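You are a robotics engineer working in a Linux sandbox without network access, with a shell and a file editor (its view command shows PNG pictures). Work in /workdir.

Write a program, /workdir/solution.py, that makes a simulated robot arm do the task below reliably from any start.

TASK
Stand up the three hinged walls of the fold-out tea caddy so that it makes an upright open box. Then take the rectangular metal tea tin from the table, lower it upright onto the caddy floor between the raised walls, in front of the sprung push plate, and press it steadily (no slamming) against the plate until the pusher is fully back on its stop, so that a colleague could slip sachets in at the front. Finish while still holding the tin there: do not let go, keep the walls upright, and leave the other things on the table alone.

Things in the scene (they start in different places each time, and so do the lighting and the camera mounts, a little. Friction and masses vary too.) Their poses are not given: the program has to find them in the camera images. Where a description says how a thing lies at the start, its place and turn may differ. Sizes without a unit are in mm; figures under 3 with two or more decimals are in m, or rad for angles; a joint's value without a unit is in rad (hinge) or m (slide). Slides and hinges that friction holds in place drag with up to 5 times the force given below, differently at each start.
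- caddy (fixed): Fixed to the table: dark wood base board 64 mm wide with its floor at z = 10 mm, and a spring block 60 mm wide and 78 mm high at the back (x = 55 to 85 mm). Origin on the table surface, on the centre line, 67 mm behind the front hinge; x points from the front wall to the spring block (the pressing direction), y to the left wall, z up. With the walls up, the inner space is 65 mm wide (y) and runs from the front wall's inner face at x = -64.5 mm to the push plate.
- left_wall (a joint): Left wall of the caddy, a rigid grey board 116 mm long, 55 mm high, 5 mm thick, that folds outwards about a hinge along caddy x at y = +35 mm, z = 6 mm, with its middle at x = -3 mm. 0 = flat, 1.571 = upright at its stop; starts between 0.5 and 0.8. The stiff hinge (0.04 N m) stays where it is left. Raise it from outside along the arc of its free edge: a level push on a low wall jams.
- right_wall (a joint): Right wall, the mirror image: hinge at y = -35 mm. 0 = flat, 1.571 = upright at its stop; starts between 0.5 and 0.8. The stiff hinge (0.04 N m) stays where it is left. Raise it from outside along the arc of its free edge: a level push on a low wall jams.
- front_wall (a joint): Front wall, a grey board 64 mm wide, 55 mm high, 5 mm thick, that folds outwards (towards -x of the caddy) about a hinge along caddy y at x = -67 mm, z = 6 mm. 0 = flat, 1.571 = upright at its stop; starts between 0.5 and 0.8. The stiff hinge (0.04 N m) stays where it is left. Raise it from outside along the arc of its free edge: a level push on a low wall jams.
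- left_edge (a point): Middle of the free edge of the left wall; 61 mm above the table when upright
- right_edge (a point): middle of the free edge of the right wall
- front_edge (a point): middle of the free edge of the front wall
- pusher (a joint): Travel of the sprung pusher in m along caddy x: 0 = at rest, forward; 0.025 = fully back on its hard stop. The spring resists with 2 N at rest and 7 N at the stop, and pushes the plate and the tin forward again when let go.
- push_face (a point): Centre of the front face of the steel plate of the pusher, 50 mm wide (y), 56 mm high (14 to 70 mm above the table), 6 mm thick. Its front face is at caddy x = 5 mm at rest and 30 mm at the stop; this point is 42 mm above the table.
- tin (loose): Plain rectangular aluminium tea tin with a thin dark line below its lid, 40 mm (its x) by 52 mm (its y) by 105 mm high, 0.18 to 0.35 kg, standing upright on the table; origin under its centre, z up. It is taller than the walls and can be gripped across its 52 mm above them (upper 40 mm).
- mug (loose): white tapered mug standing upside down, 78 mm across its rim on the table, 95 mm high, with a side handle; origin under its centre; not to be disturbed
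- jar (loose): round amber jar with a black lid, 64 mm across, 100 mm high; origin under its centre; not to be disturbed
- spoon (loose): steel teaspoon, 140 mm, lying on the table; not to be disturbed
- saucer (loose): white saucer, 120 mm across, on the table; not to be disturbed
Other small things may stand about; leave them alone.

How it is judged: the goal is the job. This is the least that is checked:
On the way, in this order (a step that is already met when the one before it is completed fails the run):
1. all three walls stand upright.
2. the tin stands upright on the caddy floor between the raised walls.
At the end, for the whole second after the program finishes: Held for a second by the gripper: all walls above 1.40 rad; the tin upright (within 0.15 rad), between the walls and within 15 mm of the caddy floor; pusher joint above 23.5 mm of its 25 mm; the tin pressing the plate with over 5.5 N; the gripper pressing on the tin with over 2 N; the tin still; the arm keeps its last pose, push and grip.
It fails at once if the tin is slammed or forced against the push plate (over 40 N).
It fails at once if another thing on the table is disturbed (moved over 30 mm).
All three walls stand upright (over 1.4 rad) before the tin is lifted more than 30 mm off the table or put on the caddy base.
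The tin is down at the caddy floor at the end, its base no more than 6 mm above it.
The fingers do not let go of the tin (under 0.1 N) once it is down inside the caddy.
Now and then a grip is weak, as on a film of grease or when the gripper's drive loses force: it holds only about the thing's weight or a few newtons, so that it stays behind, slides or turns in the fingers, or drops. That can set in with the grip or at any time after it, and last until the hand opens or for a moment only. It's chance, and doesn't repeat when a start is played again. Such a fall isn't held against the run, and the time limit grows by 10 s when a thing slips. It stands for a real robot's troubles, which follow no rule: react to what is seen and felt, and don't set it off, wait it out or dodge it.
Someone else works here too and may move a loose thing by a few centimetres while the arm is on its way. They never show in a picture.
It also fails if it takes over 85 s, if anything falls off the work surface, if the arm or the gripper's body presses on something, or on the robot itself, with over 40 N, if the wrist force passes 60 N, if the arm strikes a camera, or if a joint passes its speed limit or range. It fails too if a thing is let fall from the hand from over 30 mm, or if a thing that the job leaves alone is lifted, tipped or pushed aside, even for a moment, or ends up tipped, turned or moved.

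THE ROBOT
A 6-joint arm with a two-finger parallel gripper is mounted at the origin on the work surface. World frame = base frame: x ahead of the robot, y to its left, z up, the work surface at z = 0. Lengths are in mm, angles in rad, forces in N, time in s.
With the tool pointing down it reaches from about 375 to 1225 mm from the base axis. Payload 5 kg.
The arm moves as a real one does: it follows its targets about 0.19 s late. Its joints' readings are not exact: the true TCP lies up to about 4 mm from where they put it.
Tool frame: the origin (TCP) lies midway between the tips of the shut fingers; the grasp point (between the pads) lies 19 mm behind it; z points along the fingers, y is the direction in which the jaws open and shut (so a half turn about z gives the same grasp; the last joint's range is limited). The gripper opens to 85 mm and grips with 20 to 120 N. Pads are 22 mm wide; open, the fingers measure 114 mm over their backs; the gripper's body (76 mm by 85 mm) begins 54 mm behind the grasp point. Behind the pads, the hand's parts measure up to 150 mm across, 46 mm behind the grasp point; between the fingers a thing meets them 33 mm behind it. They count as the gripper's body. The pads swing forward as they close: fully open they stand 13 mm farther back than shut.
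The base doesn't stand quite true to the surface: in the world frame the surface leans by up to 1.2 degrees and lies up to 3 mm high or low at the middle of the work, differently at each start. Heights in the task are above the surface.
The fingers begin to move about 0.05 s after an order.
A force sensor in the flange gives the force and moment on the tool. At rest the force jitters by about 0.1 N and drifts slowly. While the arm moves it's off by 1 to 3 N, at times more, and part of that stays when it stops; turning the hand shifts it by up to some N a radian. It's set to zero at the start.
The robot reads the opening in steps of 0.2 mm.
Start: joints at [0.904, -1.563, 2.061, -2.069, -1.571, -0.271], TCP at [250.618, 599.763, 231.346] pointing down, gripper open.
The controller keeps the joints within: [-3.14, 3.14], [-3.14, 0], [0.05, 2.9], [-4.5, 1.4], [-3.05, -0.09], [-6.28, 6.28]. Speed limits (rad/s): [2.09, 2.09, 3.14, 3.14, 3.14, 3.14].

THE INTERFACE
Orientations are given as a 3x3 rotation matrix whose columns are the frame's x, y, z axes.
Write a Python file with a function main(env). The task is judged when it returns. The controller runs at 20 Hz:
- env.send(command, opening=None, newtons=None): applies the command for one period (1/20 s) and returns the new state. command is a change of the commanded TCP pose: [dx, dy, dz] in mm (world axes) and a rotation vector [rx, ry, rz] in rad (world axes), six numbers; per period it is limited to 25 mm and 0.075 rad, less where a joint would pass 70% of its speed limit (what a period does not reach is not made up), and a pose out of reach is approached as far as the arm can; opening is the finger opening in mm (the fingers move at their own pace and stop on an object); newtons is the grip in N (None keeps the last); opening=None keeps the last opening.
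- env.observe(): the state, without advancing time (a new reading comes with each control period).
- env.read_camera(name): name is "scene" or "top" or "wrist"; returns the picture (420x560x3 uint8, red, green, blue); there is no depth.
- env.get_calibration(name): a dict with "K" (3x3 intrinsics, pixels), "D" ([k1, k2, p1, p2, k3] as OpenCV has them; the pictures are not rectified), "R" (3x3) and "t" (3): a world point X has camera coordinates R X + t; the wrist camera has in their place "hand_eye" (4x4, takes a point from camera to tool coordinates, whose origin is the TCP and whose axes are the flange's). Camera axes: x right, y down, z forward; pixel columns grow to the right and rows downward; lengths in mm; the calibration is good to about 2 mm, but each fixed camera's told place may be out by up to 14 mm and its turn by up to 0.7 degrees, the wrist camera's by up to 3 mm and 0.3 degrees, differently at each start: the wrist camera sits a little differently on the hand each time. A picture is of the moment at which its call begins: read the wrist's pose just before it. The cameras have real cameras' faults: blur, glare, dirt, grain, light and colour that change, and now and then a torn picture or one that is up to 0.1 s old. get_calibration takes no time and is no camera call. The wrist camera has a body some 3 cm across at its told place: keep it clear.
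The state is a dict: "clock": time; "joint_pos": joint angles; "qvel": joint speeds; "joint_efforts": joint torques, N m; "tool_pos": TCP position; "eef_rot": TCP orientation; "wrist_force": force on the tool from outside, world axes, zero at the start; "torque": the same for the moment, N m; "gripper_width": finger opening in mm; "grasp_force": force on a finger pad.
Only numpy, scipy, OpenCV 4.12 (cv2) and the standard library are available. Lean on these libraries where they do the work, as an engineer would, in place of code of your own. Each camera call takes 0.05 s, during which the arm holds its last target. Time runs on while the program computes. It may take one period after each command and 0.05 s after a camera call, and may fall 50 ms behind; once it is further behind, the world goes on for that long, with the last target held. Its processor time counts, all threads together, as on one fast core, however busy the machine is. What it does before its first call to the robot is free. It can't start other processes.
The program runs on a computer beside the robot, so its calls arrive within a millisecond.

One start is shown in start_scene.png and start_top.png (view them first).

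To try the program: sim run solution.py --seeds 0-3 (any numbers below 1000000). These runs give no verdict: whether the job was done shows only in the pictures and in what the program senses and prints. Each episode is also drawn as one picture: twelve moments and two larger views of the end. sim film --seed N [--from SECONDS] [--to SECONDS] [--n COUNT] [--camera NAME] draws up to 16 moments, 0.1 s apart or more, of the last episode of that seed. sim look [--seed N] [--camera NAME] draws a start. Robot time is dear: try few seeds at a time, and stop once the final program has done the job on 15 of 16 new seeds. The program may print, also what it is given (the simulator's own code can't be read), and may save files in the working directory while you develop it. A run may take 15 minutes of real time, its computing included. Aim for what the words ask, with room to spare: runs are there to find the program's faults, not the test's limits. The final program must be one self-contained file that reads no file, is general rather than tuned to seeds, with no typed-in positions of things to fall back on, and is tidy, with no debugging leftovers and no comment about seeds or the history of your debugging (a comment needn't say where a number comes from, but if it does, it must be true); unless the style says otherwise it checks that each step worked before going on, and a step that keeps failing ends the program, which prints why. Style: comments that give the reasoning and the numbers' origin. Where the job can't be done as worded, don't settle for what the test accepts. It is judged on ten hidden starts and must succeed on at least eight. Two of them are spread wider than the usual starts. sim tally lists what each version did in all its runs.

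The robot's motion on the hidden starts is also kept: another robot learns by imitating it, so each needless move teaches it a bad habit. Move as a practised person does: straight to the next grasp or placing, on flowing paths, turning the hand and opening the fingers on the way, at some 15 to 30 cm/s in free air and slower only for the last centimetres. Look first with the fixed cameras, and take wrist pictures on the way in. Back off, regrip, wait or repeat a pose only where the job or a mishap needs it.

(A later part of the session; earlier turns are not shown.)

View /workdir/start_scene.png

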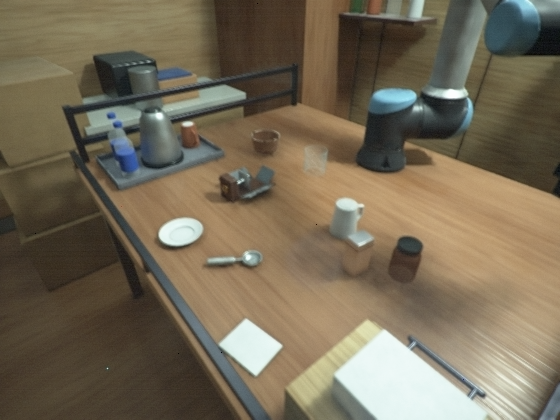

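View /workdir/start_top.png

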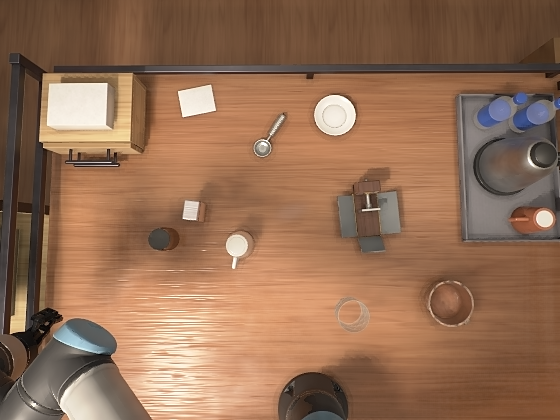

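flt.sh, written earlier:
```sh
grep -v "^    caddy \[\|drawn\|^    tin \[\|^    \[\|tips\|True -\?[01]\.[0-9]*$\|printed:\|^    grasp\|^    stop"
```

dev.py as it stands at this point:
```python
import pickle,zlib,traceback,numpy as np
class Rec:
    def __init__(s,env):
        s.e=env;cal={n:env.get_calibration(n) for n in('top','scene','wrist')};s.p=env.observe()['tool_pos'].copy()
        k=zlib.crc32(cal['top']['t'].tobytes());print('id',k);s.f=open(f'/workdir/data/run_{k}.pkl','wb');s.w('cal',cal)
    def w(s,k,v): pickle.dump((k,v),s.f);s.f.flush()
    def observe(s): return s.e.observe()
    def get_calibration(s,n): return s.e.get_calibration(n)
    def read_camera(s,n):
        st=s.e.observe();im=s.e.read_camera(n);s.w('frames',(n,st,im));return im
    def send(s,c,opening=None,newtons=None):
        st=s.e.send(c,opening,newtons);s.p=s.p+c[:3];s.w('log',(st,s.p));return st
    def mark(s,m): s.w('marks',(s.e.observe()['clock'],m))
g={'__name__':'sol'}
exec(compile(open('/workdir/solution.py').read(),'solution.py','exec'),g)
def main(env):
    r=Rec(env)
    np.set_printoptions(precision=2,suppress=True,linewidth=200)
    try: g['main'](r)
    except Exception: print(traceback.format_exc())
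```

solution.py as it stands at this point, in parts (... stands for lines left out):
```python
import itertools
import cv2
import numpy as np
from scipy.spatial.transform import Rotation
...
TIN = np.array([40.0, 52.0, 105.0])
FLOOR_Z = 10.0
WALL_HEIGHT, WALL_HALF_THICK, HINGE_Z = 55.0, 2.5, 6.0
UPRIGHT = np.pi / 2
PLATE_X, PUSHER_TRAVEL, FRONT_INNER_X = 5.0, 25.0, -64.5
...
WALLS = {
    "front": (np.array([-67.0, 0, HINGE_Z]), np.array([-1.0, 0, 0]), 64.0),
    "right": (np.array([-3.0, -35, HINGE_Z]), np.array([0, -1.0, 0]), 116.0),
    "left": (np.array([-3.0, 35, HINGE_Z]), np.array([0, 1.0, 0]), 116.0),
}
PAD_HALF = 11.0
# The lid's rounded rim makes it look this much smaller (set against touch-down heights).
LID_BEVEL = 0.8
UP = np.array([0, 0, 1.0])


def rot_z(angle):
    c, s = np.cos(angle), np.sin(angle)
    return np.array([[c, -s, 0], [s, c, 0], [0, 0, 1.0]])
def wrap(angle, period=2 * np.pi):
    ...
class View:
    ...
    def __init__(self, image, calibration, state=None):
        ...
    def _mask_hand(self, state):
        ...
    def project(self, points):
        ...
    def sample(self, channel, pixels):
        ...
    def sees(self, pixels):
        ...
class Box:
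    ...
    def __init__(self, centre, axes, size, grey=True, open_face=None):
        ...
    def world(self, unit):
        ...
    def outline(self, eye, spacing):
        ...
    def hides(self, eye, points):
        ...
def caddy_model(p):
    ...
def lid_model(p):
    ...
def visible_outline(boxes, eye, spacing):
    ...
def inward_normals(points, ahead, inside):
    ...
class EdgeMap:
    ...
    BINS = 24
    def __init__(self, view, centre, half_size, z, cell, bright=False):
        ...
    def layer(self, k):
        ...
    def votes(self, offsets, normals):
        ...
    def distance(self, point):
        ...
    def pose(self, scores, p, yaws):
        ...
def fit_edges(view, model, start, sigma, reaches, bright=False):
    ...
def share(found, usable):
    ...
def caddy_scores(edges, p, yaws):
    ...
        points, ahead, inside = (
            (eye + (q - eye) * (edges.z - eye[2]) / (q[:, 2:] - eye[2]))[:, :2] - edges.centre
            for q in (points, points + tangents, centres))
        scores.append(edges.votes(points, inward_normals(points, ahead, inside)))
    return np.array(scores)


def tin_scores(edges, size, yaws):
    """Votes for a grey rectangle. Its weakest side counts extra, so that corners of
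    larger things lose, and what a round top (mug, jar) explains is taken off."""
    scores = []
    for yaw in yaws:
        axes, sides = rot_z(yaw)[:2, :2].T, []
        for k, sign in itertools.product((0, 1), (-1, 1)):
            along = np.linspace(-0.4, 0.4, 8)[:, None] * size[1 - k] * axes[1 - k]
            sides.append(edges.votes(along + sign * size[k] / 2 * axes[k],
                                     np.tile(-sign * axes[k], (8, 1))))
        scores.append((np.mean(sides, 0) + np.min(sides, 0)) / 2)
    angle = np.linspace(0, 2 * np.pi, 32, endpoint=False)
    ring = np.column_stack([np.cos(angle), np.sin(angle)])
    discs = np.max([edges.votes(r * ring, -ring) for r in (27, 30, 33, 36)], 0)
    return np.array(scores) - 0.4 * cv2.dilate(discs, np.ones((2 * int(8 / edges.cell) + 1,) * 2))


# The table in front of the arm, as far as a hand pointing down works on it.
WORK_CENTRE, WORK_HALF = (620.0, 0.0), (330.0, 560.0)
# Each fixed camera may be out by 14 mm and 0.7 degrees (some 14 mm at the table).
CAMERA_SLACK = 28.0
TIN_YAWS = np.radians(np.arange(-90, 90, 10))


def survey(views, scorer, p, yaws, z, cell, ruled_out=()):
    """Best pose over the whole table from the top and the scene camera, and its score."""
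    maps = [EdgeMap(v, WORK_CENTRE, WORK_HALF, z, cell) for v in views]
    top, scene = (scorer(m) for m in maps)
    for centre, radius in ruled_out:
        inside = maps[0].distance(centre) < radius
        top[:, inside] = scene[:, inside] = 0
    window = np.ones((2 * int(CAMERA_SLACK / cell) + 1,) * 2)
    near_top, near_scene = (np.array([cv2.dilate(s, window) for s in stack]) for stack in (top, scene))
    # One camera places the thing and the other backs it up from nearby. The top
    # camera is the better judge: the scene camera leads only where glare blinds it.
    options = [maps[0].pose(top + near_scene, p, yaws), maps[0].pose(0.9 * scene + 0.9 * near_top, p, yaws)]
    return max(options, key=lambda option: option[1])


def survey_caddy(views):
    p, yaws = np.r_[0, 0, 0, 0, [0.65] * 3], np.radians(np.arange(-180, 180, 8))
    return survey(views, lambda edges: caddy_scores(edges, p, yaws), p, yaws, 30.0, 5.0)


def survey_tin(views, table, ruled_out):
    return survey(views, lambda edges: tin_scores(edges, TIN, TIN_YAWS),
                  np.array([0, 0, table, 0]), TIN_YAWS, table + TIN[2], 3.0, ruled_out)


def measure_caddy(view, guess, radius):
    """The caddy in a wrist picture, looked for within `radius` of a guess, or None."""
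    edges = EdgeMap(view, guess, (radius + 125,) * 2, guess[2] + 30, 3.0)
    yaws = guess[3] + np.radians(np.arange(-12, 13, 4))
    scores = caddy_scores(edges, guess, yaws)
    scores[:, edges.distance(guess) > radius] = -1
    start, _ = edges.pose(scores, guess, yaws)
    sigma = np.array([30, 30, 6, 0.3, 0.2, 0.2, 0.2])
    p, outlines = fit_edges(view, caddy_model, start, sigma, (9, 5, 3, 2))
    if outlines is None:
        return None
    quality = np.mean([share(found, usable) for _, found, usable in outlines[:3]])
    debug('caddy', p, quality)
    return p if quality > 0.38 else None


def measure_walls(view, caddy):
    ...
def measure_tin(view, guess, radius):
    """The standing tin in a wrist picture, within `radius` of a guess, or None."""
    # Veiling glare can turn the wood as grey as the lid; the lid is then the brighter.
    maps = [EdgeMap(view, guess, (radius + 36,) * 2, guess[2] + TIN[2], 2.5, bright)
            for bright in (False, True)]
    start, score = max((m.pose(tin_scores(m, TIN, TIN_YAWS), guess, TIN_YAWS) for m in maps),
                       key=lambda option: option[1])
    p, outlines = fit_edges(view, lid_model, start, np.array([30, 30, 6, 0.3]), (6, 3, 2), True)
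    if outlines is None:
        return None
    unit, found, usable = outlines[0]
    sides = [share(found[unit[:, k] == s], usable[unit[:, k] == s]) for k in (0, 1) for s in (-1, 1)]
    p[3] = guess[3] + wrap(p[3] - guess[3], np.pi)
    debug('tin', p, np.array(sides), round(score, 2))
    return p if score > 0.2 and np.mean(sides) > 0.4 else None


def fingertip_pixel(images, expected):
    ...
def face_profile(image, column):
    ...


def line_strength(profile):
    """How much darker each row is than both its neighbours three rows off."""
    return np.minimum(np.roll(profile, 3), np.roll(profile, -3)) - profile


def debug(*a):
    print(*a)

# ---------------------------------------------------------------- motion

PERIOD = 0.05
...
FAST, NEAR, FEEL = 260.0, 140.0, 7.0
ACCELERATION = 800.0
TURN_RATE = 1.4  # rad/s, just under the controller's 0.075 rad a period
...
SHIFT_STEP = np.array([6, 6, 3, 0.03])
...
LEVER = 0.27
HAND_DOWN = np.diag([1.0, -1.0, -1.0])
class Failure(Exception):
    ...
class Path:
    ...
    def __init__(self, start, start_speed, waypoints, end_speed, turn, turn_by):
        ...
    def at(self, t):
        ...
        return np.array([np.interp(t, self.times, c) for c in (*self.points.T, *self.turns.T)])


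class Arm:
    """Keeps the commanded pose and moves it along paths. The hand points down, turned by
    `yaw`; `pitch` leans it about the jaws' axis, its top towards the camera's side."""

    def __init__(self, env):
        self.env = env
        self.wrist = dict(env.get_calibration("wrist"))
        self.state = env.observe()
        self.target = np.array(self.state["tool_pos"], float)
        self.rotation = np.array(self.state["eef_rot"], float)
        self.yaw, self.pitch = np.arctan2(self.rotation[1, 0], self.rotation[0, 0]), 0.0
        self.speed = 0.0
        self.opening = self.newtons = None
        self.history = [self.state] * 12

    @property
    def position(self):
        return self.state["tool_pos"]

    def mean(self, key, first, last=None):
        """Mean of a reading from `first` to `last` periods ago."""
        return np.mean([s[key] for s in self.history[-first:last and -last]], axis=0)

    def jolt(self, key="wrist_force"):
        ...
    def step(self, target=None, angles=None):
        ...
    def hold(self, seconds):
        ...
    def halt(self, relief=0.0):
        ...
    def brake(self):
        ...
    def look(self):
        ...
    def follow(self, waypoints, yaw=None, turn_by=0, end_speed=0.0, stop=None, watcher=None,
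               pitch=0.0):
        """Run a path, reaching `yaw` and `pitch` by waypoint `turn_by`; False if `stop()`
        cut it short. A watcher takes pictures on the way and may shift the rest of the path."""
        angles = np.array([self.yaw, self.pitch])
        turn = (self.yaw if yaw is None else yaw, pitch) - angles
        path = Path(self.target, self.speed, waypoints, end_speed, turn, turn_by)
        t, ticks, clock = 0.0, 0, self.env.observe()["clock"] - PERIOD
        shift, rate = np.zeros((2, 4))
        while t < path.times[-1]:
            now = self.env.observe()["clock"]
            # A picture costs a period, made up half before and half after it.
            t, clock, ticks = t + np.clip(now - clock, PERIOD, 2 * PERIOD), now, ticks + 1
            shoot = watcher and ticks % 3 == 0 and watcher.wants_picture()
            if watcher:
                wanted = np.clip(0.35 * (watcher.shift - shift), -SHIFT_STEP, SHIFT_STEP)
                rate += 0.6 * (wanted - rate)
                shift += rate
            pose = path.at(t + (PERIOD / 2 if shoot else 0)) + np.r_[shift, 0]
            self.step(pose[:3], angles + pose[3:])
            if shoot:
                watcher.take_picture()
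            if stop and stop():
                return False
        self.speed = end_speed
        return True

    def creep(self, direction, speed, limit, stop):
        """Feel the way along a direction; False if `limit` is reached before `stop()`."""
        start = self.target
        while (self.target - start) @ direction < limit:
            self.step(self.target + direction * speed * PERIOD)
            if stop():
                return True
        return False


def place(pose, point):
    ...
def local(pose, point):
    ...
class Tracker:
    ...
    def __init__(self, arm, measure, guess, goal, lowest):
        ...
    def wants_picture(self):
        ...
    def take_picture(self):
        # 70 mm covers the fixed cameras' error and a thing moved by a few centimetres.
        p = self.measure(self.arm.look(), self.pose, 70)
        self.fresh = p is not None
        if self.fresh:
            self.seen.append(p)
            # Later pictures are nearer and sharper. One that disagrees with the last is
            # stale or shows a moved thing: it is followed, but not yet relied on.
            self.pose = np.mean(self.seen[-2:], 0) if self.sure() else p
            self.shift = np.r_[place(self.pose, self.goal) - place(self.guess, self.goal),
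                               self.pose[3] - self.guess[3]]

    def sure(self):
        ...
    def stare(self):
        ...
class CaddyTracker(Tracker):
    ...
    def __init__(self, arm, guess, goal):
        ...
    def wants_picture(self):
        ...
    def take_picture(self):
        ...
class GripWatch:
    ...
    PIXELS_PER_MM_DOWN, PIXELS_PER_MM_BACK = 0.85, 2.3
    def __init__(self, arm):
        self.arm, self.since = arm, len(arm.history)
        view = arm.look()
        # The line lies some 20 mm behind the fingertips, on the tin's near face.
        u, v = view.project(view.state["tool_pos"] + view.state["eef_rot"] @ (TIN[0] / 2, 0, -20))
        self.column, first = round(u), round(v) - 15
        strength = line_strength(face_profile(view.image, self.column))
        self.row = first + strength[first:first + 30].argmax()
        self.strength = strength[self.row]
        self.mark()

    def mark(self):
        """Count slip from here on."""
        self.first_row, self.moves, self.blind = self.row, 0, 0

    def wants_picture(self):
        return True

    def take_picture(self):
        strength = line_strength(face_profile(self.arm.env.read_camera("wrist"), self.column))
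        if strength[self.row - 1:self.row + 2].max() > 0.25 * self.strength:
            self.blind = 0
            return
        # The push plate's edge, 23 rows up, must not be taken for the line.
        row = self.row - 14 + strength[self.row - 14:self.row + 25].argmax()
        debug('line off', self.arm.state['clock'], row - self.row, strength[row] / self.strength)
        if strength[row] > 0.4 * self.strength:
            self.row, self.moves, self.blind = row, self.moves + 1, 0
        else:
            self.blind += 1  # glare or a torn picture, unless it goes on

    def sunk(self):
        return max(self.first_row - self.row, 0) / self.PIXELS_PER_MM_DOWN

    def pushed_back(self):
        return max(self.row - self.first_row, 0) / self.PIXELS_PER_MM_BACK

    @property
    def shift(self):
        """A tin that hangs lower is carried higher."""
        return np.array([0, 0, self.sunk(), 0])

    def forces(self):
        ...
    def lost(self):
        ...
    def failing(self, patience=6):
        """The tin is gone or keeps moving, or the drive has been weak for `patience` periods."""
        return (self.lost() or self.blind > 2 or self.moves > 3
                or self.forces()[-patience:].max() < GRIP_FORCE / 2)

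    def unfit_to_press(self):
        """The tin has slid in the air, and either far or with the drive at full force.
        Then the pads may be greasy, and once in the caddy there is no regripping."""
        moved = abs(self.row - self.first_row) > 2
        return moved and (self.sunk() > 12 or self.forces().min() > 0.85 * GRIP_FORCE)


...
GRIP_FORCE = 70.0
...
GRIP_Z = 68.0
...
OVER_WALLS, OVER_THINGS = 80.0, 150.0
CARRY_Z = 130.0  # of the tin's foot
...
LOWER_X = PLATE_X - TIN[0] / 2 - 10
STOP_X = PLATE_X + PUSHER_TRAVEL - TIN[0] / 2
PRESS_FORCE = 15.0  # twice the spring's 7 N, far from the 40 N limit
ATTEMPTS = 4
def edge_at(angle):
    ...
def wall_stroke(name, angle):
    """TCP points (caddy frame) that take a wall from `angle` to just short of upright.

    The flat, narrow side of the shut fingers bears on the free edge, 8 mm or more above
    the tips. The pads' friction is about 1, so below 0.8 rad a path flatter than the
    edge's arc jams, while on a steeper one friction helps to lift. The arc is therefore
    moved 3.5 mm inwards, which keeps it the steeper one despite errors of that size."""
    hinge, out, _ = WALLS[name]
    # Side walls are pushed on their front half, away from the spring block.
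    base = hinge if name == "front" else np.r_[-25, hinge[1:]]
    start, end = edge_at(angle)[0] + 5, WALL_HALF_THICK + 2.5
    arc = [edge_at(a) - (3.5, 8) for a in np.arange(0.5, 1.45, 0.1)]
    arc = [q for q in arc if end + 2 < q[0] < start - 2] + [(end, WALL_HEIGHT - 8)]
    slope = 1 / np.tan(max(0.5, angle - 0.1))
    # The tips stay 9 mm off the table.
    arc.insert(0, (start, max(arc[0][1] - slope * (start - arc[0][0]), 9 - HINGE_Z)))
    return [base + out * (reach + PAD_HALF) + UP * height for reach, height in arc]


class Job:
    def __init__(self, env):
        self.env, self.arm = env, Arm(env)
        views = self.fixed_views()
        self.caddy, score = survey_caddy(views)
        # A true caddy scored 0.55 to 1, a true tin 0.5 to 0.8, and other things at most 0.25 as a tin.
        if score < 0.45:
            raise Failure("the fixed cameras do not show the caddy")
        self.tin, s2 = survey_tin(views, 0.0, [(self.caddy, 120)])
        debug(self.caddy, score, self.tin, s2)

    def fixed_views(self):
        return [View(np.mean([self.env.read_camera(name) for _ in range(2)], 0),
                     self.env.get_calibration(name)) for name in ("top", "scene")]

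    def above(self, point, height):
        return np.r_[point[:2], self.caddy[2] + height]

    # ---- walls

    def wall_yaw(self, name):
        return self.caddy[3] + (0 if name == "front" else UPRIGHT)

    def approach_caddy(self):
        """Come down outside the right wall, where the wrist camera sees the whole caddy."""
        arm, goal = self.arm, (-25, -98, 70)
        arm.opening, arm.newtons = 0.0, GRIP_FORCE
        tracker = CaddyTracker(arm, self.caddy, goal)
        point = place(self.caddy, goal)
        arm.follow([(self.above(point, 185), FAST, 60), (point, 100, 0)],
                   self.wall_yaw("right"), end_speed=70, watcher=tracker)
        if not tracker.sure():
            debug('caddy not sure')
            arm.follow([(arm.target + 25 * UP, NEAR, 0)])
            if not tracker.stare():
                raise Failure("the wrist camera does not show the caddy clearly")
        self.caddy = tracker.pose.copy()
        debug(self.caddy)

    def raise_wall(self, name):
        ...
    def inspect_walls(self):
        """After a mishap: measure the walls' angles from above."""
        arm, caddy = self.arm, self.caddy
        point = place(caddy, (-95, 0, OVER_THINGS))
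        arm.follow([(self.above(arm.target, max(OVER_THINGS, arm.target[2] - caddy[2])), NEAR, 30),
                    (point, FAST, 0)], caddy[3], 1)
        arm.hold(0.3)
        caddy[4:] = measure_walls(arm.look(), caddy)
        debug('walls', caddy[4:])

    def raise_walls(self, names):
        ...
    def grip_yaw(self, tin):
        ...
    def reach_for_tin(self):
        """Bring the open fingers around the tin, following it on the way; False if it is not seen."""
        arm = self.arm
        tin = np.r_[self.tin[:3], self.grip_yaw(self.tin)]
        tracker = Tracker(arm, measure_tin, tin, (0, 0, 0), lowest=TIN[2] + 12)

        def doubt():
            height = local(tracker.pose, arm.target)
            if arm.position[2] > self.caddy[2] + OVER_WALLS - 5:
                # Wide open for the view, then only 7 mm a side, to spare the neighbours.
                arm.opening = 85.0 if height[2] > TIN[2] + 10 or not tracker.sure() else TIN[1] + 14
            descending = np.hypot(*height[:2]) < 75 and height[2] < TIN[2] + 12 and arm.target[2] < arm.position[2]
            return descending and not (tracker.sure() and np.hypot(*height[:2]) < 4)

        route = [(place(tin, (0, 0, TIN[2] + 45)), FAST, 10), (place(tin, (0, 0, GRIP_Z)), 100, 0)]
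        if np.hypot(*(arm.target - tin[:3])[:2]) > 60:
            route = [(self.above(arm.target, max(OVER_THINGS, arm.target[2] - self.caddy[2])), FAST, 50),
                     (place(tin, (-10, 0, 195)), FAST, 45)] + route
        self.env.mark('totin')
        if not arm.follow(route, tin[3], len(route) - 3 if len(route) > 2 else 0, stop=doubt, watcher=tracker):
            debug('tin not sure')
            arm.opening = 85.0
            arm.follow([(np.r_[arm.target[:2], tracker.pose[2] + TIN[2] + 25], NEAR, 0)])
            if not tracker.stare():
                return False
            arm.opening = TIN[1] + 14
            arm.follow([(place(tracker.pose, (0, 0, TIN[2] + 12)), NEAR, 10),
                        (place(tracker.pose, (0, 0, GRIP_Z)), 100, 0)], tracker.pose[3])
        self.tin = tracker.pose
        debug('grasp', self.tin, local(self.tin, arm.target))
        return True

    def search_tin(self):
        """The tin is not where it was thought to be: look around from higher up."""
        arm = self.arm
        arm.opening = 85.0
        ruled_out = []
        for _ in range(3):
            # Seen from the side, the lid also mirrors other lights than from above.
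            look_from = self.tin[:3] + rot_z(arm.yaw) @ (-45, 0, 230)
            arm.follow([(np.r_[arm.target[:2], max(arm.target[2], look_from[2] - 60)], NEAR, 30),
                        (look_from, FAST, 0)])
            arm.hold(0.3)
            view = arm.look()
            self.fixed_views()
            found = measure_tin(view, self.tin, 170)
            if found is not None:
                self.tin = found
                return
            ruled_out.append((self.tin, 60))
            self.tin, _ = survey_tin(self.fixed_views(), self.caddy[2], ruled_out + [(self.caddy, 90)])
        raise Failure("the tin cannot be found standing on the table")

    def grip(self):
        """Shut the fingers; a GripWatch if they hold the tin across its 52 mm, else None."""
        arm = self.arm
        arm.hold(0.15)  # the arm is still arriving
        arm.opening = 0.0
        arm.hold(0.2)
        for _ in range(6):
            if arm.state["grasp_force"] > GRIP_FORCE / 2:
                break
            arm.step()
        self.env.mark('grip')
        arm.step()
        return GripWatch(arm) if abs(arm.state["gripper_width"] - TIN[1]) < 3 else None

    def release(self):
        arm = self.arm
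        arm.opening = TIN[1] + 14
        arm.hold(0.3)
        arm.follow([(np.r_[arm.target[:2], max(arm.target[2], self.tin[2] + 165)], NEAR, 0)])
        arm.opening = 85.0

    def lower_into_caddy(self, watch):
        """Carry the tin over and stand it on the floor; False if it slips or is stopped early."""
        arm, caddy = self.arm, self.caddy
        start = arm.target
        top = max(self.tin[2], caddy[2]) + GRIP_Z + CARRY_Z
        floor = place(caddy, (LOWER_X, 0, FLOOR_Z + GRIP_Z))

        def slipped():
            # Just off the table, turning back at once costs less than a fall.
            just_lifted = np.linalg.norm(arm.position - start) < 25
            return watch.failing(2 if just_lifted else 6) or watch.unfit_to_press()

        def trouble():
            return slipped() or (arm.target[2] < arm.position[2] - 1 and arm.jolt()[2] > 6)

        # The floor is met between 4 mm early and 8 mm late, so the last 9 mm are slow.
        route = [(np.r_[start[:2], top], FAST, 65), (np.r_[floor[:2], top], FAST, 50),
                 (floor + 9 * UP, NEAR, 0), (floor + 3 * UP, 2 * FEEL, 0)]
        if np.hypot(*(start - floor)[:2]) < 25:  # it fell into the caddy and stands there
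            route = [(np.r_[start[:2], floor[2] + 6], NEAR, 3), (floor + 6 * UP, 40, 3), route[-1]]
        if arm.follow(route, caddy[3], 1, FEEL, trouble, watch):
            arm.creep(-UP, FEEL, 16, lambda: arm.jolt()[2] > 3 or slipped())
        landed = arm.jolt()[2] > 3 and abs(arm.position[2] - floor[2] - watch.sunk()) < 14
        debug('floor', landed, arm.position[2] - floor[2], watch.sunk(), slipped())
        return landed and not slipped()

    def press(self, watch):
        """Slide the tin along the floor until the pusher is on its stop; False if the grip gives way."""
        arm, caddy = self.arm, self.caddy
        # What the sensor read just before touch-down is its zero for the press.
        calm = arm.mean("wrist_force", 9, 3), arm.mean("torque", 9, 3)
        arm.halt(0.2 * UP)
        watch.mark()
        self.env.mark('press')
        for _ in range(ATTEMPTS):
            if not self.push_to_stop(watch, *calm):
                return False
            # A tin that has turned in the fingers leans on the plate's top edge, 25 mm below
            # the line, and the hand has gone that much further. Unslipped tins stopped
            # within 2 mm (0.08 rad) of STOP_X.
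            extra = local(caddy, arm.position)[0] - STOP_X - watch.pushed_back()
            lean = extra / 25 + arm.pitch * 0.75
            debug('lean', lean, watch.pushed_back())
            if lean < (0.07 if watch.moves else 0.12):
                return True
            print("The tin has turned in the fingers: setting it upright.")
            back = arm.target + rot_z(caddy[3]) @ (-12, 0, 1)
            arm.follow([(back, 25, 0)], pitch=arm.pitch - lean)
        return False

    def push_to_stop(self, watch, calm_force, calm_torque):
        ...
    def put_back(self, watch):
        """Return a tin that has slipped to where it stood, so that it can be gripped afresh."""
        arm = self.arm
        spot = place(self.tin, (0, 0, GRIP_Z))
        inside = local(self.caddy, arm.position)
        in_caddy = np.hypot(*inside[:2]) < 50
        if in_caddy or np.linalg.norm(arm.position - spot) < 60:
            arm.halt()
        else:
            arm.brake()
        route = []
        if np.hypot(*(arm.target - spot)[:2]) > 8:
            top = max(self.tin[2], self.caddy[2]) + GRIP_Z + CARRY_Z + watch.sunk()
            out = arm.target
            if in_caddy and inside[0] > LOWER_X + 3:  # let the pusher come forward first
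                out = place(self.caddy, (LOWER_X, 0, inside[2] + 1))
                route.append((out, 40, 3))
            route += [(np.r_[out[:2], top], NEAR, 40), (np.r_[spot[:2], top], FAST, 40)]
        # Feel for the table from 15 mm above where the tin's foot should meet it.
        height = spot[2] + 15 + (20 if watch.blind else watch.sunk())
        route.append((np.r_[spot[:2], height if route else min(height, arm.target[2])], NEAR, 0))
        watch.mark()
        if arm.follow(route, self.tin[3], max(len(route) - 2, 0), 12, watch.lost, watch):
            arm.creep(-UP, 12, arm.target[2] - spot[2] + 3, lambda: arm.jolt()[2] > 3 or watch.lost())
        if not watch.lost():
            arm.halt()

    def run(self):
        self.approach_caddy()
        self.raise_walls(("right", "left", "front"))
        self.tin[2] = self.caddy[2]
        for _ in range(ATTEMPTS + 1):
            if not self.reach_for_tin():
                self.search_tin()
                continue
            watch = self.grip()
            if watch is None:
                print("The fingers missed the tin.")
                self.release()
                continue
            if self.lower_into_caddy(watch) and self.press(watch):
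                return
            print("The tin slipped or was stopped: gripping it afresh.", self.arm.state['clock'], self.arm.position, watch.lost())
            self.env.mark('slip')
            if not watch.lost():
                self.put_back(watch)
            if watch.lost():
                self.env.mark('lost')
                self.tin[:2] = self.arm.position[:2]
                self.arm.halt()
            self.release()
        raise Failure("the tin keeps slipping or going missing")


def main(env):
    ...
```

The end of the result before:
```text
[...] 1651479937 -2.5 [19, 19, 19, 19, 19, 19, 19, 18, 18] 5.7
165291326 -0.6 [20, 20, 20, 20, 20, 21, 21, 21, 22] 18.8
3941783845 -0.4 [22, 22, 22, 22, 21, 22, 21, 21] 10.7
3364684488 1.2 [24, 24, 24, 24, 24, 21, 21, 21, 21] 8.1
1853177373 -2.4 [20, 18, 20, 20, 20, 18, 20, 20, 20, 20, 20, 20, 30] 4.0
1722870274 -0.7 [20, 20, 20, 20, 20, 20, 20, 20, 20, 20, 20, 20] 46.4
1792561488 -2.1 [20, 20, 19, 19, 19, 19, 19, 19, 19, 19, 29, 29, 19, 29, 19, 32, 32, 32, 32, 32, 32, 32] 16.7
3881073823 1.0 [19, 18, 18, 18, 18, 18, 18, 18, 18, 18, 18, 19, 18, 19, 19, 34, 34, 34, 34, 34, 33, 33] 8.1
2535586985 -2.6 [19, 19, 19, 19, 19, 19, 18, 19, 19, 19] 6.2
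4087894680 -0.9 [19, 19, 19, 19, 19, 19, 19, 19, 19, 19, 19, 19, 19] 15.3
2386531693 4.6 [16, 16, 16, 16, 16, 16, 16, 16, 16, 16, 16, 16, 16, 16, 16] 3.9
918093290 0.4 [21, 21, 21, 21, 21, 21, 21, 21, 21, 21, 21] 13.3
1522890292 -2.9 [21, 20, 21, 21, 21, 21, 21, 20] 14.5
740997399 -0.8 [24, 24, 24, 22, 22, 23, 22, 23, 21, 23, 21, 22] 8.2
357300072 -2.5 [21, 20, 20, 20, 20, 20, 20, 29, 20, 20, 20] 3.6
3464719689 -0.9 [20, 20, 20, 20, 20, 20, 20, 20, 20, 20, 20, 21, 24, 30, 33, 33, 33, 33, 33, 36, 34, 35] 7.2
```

```bash
cd /workdir; python3 - <<'E'
def rep(a,b):
    global s
    assert s.count(a)==1,(s.count(a),a)
    s=s.replace(a,b)
def between(a,b,new):
    global s
    i=s.index(a);j=s.index(b,i);s=s[:i]+new+s[j:]
s=open('vis.py').read()
rep("LID_BEVEL = 0.8","LID_BEVEL = 1.4")
rep("def debug(*a)",'''def plate_gap(profile, line_row):
    """Rows from the tin's line up to the push plate, whose top is a band 10 rows deep."""
    step = np.abs(np.roll(profile, -1) - np.roll(profile, 1))
    rows = np.arange(line_row - 26, line_row - 4)
    far_edge = np.max([step[rows - depth] for depth in (9, 10, 11)], 0)
    return line_row - rows[(step[rows] * far_edge).argmax()]


def debug(*a)''')
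open('vis.py','w').write(s)
s=open('mot.py').read()
rep('''            # Later pictures are nearer and sharper. One that disagrees with the last is
            # stale or shows a moved thing: it is followed, but not yet relied on.
            self.pose = np.mean(self.seen[-2:], 0) if self.sure() else p
''','''            # The latest picture is the nearest and sharpest. If it disagrees with the one
            # before, it is stale or shows a moved thing: it is followed, but not yet relied on.
            self.pose = p
''')
rep("self.caddy = tracker.pose.copy()","self.caddy = np.mean(tracker.seen[-2:], 0)")
between("    def mark(self):","    def sunk",'''    def mark(self):
        """Count slip from here on."""
        self.first_row, self.moves, self.gaps = self.row, 0, []

    def wants_picture(self):
        return True

    def take_picture(self):
        profile = face_profile(self.arm.env.read_camera("wrist"), self.column)
        strength, row = line_strength(profile), self.row
        # Glare can fade the line to a fifth, but it stays the darkest streak nearby.
        if strength[row - 1:row + 2].max() < max(0.35 * strength[row - 12:row + 25].max(), 0.015):
            # On the floor the tin cannot sink, and the plate's edge must not pass for the line.
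            first = row - (8 if self.on_floor else 30)
            row = first + strength[first:row + 25].argmax()
            debug('line off', self.arm.state['clock'], row - self.row, strength[row])
            if strength[row] > 0.06:
                self.row, self.moves = row, self.moves + 1
        self.gaps.append(plate_gap(profile, self.row))

    def lean(self):
        """Forward lean of a tin that bears on the plate. Upright tins showed a gap of
        18 to 22 rows; the line is 25 mm above the plate, so a radian closes it by 57."""
        return (19.5 - np.median(self.gaps[-3:])) / 57

''')
rep("self.arm, self.since = arm, len(arm.history)","self.arm, self.since, self.on_floor = arm, len(arm.history), False")
rep("        self.strength = strength[self.row]\n","")
rep('''        return (self.lost() or self.blind > 2 or self.moves > 3
                or self.forces()[-patience:].max() < GRIP_FORCE / 2)''','''        return self.lost() or self.moves > 3 or self.forces()[-patience:].max() < GRIP_FORCE / 2''')
rep("return moved and (self.sunk() > 12 or","return moved and (not 0 < self.sunk() < 12 or")
rep('''and either far or with the drive at full force.
        Then the pads may be greasy, and once in the caddy there is no regripping."""''','''other than a little way down during a dip of the drive's
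        force. The pads may then be greasy, and in the caddy the tin must not be let go."""''')
rep("(20 if watch.blind else watch.sunk())","watch.sunk()")
rep("        watch.mark()\n        self.env.mark('press')","        watch.mark()\n        watch.on_floor = True\n        self.env.mark('press')")
rep("        watch.mark()\n        if arm.follow(route, self.tin[3]","        watch.mark()\n        watch.on_floor = False\n        if arm.follow(route, self.tin[3]")
between("            # A tin that has turned in the fingers","        return False\n\n    def push_to_stop",'''            # A tin that has turned in the fingers leans on the plate's top edge.
            lean = watch.lean()
            debug('lean', lean, watch.pushed_back(), watch.gaps[-3:])
            if lean < 0.075:
                return True
            print("The tin has turned in the fingers: setting it upright.")
            # Off the stop, as its foot swings forward, and down, as it comes off its front edge.
            back = arm.target + rot_z(caddy[3]) @ (-4 - 50 * lean, 0, -14 * lean)
            arm.follow([(back, 25, 0)], pitch=arm.pitch - lean)
''')
between("    def __init__(self, env):\n        self.env, self.arm","    def fixed_views",'''    def __init__(self, env):
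        self.env, self.arm = env, Arm(env)
        self.start = self.arm.target
        for _ in range(ATTEMPTS):
            views = self.fixed_views()
            self.caddy, score = survey_caddy(views)
            if score > 0.48:  # the caddy scored 0.55 under the worst glare, mostly over 0.8
                break
        else:
            raise Failure("the fixed cameras do not show the caddy")
        self.tin = survey_tin(views, self.caddy)
        debug(self.caddy, score, self.tin)

''')
between("    def search_tin","    def grip(self)",'''    def search_tin(self):
        """The tin is not where it was thought to be: look around from higher up."""
        arm = self.arm
        arm.opening = 85.0

        def spots():
            if self.tin is not None:
                yield self.tin
            yield survey_tin(self.fixed_views(), self.caddy)
            # The way the hand came in is known to be clear, and overlooks the table.
            for part in (0.3, 0.6):
                yield (1 - part) * self.caddy[:3] + part * self.start

        for spot in spots():
            if spot is None:
                continue
            # The hand hides what lies behind it, so it stands back from the spot. From
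            # there the lid also mirrors other lights than it does from straight above.
            look_from = self.above(spot[:3] - 45 * rot_z(arm.yaw)[:, 0], 240)
            arm.follow([(self.risen(), NEAR, 30), (look_from, FAST, 0)], turn_by=1)
            arm.hold(0.3)
            self.tin = measure_tin(arm.look(), np.r_[self.above(spot, 0), 0], 200)
            if self.tin is not None:
                return
        raise Failure("the tin is nowhere to be seen standing upright")

''')
rep("    # ---- walls\n",'''    def risen(self):
        """The hand's place, raised if need be to pass over the things on the table."""
        return self.above(self.arm.target, max(OVER_THINGS, self.arm.target[2] - self.caddy[2]))

    # ---- walls
''')
rep('''arm.follow([(self.above(arm.target, max(OVER_THINGS, arm.target[2] - caddy[2])), NEAR, 30),
                    (point, FAST, 0)], caddy[3], 1)''','''arm.follow([(self.risen(), NEAR, 30), (point, FAST, 0)], caddy[3], 1)''')
rep('''route = [(self.above(arm.target, max(OVER_THINGS, arm.target[2] - self.caddy[2])), FAST, 50),
                     (place(tin, (-10, 0, 195)), FAST, 45)] + route''','''route = [(self.risen(), FAST, 50), (place(tin, (-10, 0, 195)), FAST, 45)] + route''')
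rep("len(route) - 3 if len(route) > 2 else 0, stop=doubt","max(len(route) - 3, 0), stop=doubt")
rep("self.tin[2] + 165","self.tin[2] + TIN[2] + 50")
between("    def run(self)","def main",'''    def after_fall(self):
        """The tin has left the fingers in the air: find it, and put up any wall that it hit."""
        arm = self.arm
        self.tin = np.r_[self.above(arm.position, 0), self.tin[3]]
        near_caddy = np.hypot(*local(self.caddy, arm.position)[:2]) < 180
        arm.brake()
        self.search_tin()
        if near_caddy:
            self.inspect_walls()
            fallen = [name for name, angle in zip(WALLS, self.caddy[4:]) if angle < 1.42]
            if fallen:
                arm.opening = 0.0
                self.raise_walls(fallen)

    def run(self):
        self.approach_caddy()
        self.raise_walls(("right", "left", "front"))
        if self.tin is None:
            self.search_tin()
        self.tin[2] = self.caddy[2]
        for _ in range(ATTEMPTS + 1):
            if not self.reach_for_tin():
                print("The tin is not where it was expected: looking for it.")
                self.search_tin()
                continue
            watch = self.grip()
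            if watch is None:
                print("The fingers did not close on the tin: trying again.")
                self.release()
                continue
            if self.lower_into_caddy(watch) and self.press(watch):
                return
            print("The tin slipped or was stopped: gripping it afresh.")
            debug(self.arm.state['clock'], self.arm.position, watch.lost(), watch.moves, watch.sunk(), watch.forces()[-6:])
            if not watch.lost():
                self.put_back(watch)
            if watch.lost() and np.linalg.norm(local(self.tin, self.arm.position) - GRIP_Z * UP) > 60:
                self.after_fall()
            else:
                self.release()
        raise Failure("the tin keeps slipping or going missing")


''')
open('mot.py','w').write(s)
s=open('vis.py').read()
between("def survey_tin","def measure_caddy",'''def survey_tin(views, caddy):
    """The standing tin, or None. It scored 0.5 to 0.8, anything else at most 0.25."""
    def scorer(edges):
        # The caddy's front wall is a grey rectangle too.
        return tin_scores(edges) * (edges.distance(caddy) > 120)

    p, score = survey(views, scorer, np.r_[0, 0, caddy[2], 0], TIN_YAWS, caddy[2] + TIN[2], 3.0)
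    return p if score > 0.33 else None


''')
rep(", cell, ruled_out=()):",", cell):")
rep('''    for centre, radius in ruled_out:
        inside = maps[0].distance(centre) < radius
        top[:, inside] = scene[:, inside] = 0
''','')
rep("def tin_scores(edges, size, yaws):","def tin_scores(edges):")
rep('''    scores = []
    for yaw in yaws:
        axes, sides''','''    scores = []
    for yaw in TIN_YAWS:
        axes, sides''')
rep("size[1 - k]","TIN[1 - k]");rep("size[k] / 2","TIN[k] / 2");rep("tin_scores(m, TIN, TIN_YAWS)","tin_scores(m)")
rep('"""Votes for a grey rectangle.','"""Votes for the lid\'s rectangle.')
open('vis.py','w').write(s)
s=open('dev.py').read()
rep("s.w('frames',(n,st,im));return im","s.nf=getattr(s,'nf',0)+1\n        if s.nf<130: s.w('frames',(n,st,im))\n        return im")
open('dev.py','w').write(s)
E
cat vis.py mot.py > solution.py
cat > inj.py <<'E'
exec(open('/workdir/dev.py').read())
MODE=open('/workdir/mode').read().split()
_send,_mark=Rec.send,Rec.mark
def mark(s,m):
    _mark(s,m)
    if m=='grip' and not hasattr(s,'t0'): s.t0=s.e.observe()['clock']
def send(s,c,opening=None,newtons=None):
    c=np.array(c)
    if hasattr(s,'t0'):
        st=s.e.observe();t=st['clock']-s.t0
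        if MODE[0]=='drop' and float(MODE[1])<t<float(MODE[1])+float(MODE[2]): opening=56
        if MODE[0]=='lean' and t>1.2 and getattr(s,'n',0)<8:
            s.n=getattr(s,'n',0)+1;s.left=0
        if MODE[0]=='lean' and getattr(s,'want',0)>0:
            s.want-=1;c[3:]+=-st['eef_rot'][:,1]*.02
    return _send(s,c,opening,newtons)
def mark2(s,m):
    mark(s,m)
    if m=='press' and MODE[0]=='lean' and not hasattr(s,'want'):
        st=s.e.observe();s.e.send(np.array([0,0,3.5,0,0,0]));s.want=8
Rec.send,Rec.mark=send,mark2
if MODE[0]=='wall':
    J=g['Job'];old=J.approach_caddy
    def ap(self):
        old(self);self.caddy[4:]=[.7,1.1,.7]
    J.approach_caddy=ap
if MODE[0]=='notin': g['survey_tin']=lambda *a:None
E
sed -i 's/^grep -v "/grep -v "^    id \\|/' flt.sh
for m in "lean:21" "drop 0.1 0.45:23" "drop 1.6 0.3:28" "wall:30" "notin:26"; do echo "=== $m"; echo ${m%:*} > mode; sim run inj.py --seeds ${m#*:} | sh flt.sh; done
```

```text
=== lean:21
seed 21: ran (39.93 s, 0.17 s of it while the program computed)
  peaks (forces smoothed over 0.04 s; joint_speed as a share of its limit): {'wrist_N': 14.39, 'joint_speed': 0.41}
    floor True 3.1968235673083427 0.0 False
    press failed False 9 9.038475077660655 4.437467556675839 2.391323478748978 0.0
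    The tin slipped or was stopped: gripping it afresh.
    22.425 [ 655.38 -171.32   84.17] False 0 0.0 [74.79 74.8  74.79 74.79 74.8  74.8 ]
    floor True -7.064664243166192 0.0 False
    press failed False 9 8.740990734029724 -0.048232771002379514 -0.5477987370463583 0.0
    The tin slipped or was stopped: gripping it afresh.
    38.175 [746.28 162.38  71.09] False 0 0.0 [75.1 75.1 75.1 75.1 75.1 75.1]
    Traceback (most recent call last):
      File "<string>", line 21, in main
      File "solution.py", line 1163, in main
        Job(env).run()
        ~~~~~~~~~~~~^^
      File "solution.py", line 1153, in run
        self.put_back(watch)
        ~~~~~~~~~~~~~^^^^^^^
      File "solution.py", line 1113, in put_back
        if arm.follow(route, self.tin[3], max(len(route) - 2, 0), 12, watch.lost, watch):
           ~~~~~~~~~~^^^^^^^^^^^^^^^^^^^^^^^^^^^^^^^^^^^^^^^^^^^^^^^^^^^^^^^^^^^^^^^^^^^
      File "solution.py", line 599, in follow
        watcher.take_picture()
        ~~~~~~~~~~~~~~~~~~~~^^
      File "solution.py", line 725, in take_picture
        profile = face_profile(self.arm.env.read_camera("wrist"), self.column)
                               ~~~~~~~~~~~~~~~~~~~~~~~~^^^^^^^^^
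      File "<string>", line 11, in read_camera
      File "<string>", line 6, in w
    OSError: [Errno 27] File too large
1 run
=== drop 0.1 0.45:23
seed 23: ran (29.33 s, 0.18 s of it while the program computed)
  peaks (forces smoothed over 0.04 s; joint_speed as a share of its limit): {'wrist_N': 28.9, 'joint_speed': 0.41}; upsets: ['tin was moved 27 mm at 1.8 s']
    line off 16.4833 -2 0.6640251117843947
    floor False -8.870530603610362 2.3529411764705883 True
    The tin slipped or was stopped: gripping it afresh.
    16.4833 [550.39 325.97  69.61] False 1 2.3529411764705883 [76.62 76.72  0.    0.  ]
    floor True 2.8946111389165026 0.0 False
    end [13.62  0.15 81.44] 14.42836813032579 6.001903728365516 75.39591550827026
    lean -0.008771929824561403 0.0 [np.int64(20), np.int64(20), np.int64(20)]
    Done: the walls are up and the tin is held against the pusher's stop.
1 run
=== drop 1.6 0.3:28
seed 28: ran (23.84 s, 0.29 s of it while the program computed)
  peaks (forces smoothed over 0.04 s; joint_speed as a share of its limit): {'wrist_N': 12.98, 'joint_speed': 0.42}
    line off 17.45 -30 0.008061873232956707
    line off 17.65 23 0.012709395646123944
    floor False 75.39145011379905 0.0 True
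    The tin slipped or was stopped: gripping it afresh.
    17.65 [592.74  35.08 150.17] True 0 0.0 [73.88  0.    0.    0.    0.    0.  ]
    Stopped: the tin is nowhere to be seen standing upright.
1 run
=== wall:30
seed 30: ran (32.7 s, 0.25 s of it while the program computed)
  peaks (forces smoothed over 0.04 s; joint_speed as a share of its limit): {'wrist_N': 47.97, 'joint_speed': 0.44}
    The right wall did not reach its stop: looking again.
    walls [0.66 0.59 0.76]
    tin not sure
    floor True -5.599271014428467 0.0 False
    end [ 7.96  0.35 73.03] 14.634767131854993 4.263339865576739 76.18539690971375
    lean -0.02631578947368421 0.0 [np.int64(21), np.int64(21), np.int64(21)]
    Done: the walls are up and the tin is held against the pusher's stop.
1 run
=== notin:26
seed 26: ran (27.42 s, 0.12 s of it while the program computed)
  peaks (forces smoothed over 0.04 s; joint_speed as a share of its limit): {'wrist_N': 17.21, 'joint_speed': 0.4}
    floor True -4.8798872560842455 0.0 False
    end [ 7.5   0.22 73.25] 14.513317644100752 5.592056438231346 74.52851057052612
    lean 0.008771929824561403 0.0 [np.int64(19), np.int64(19), np.int64(19)]
    Done: the walls are up and the tin is held against the pusher's stop.
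1 run
```

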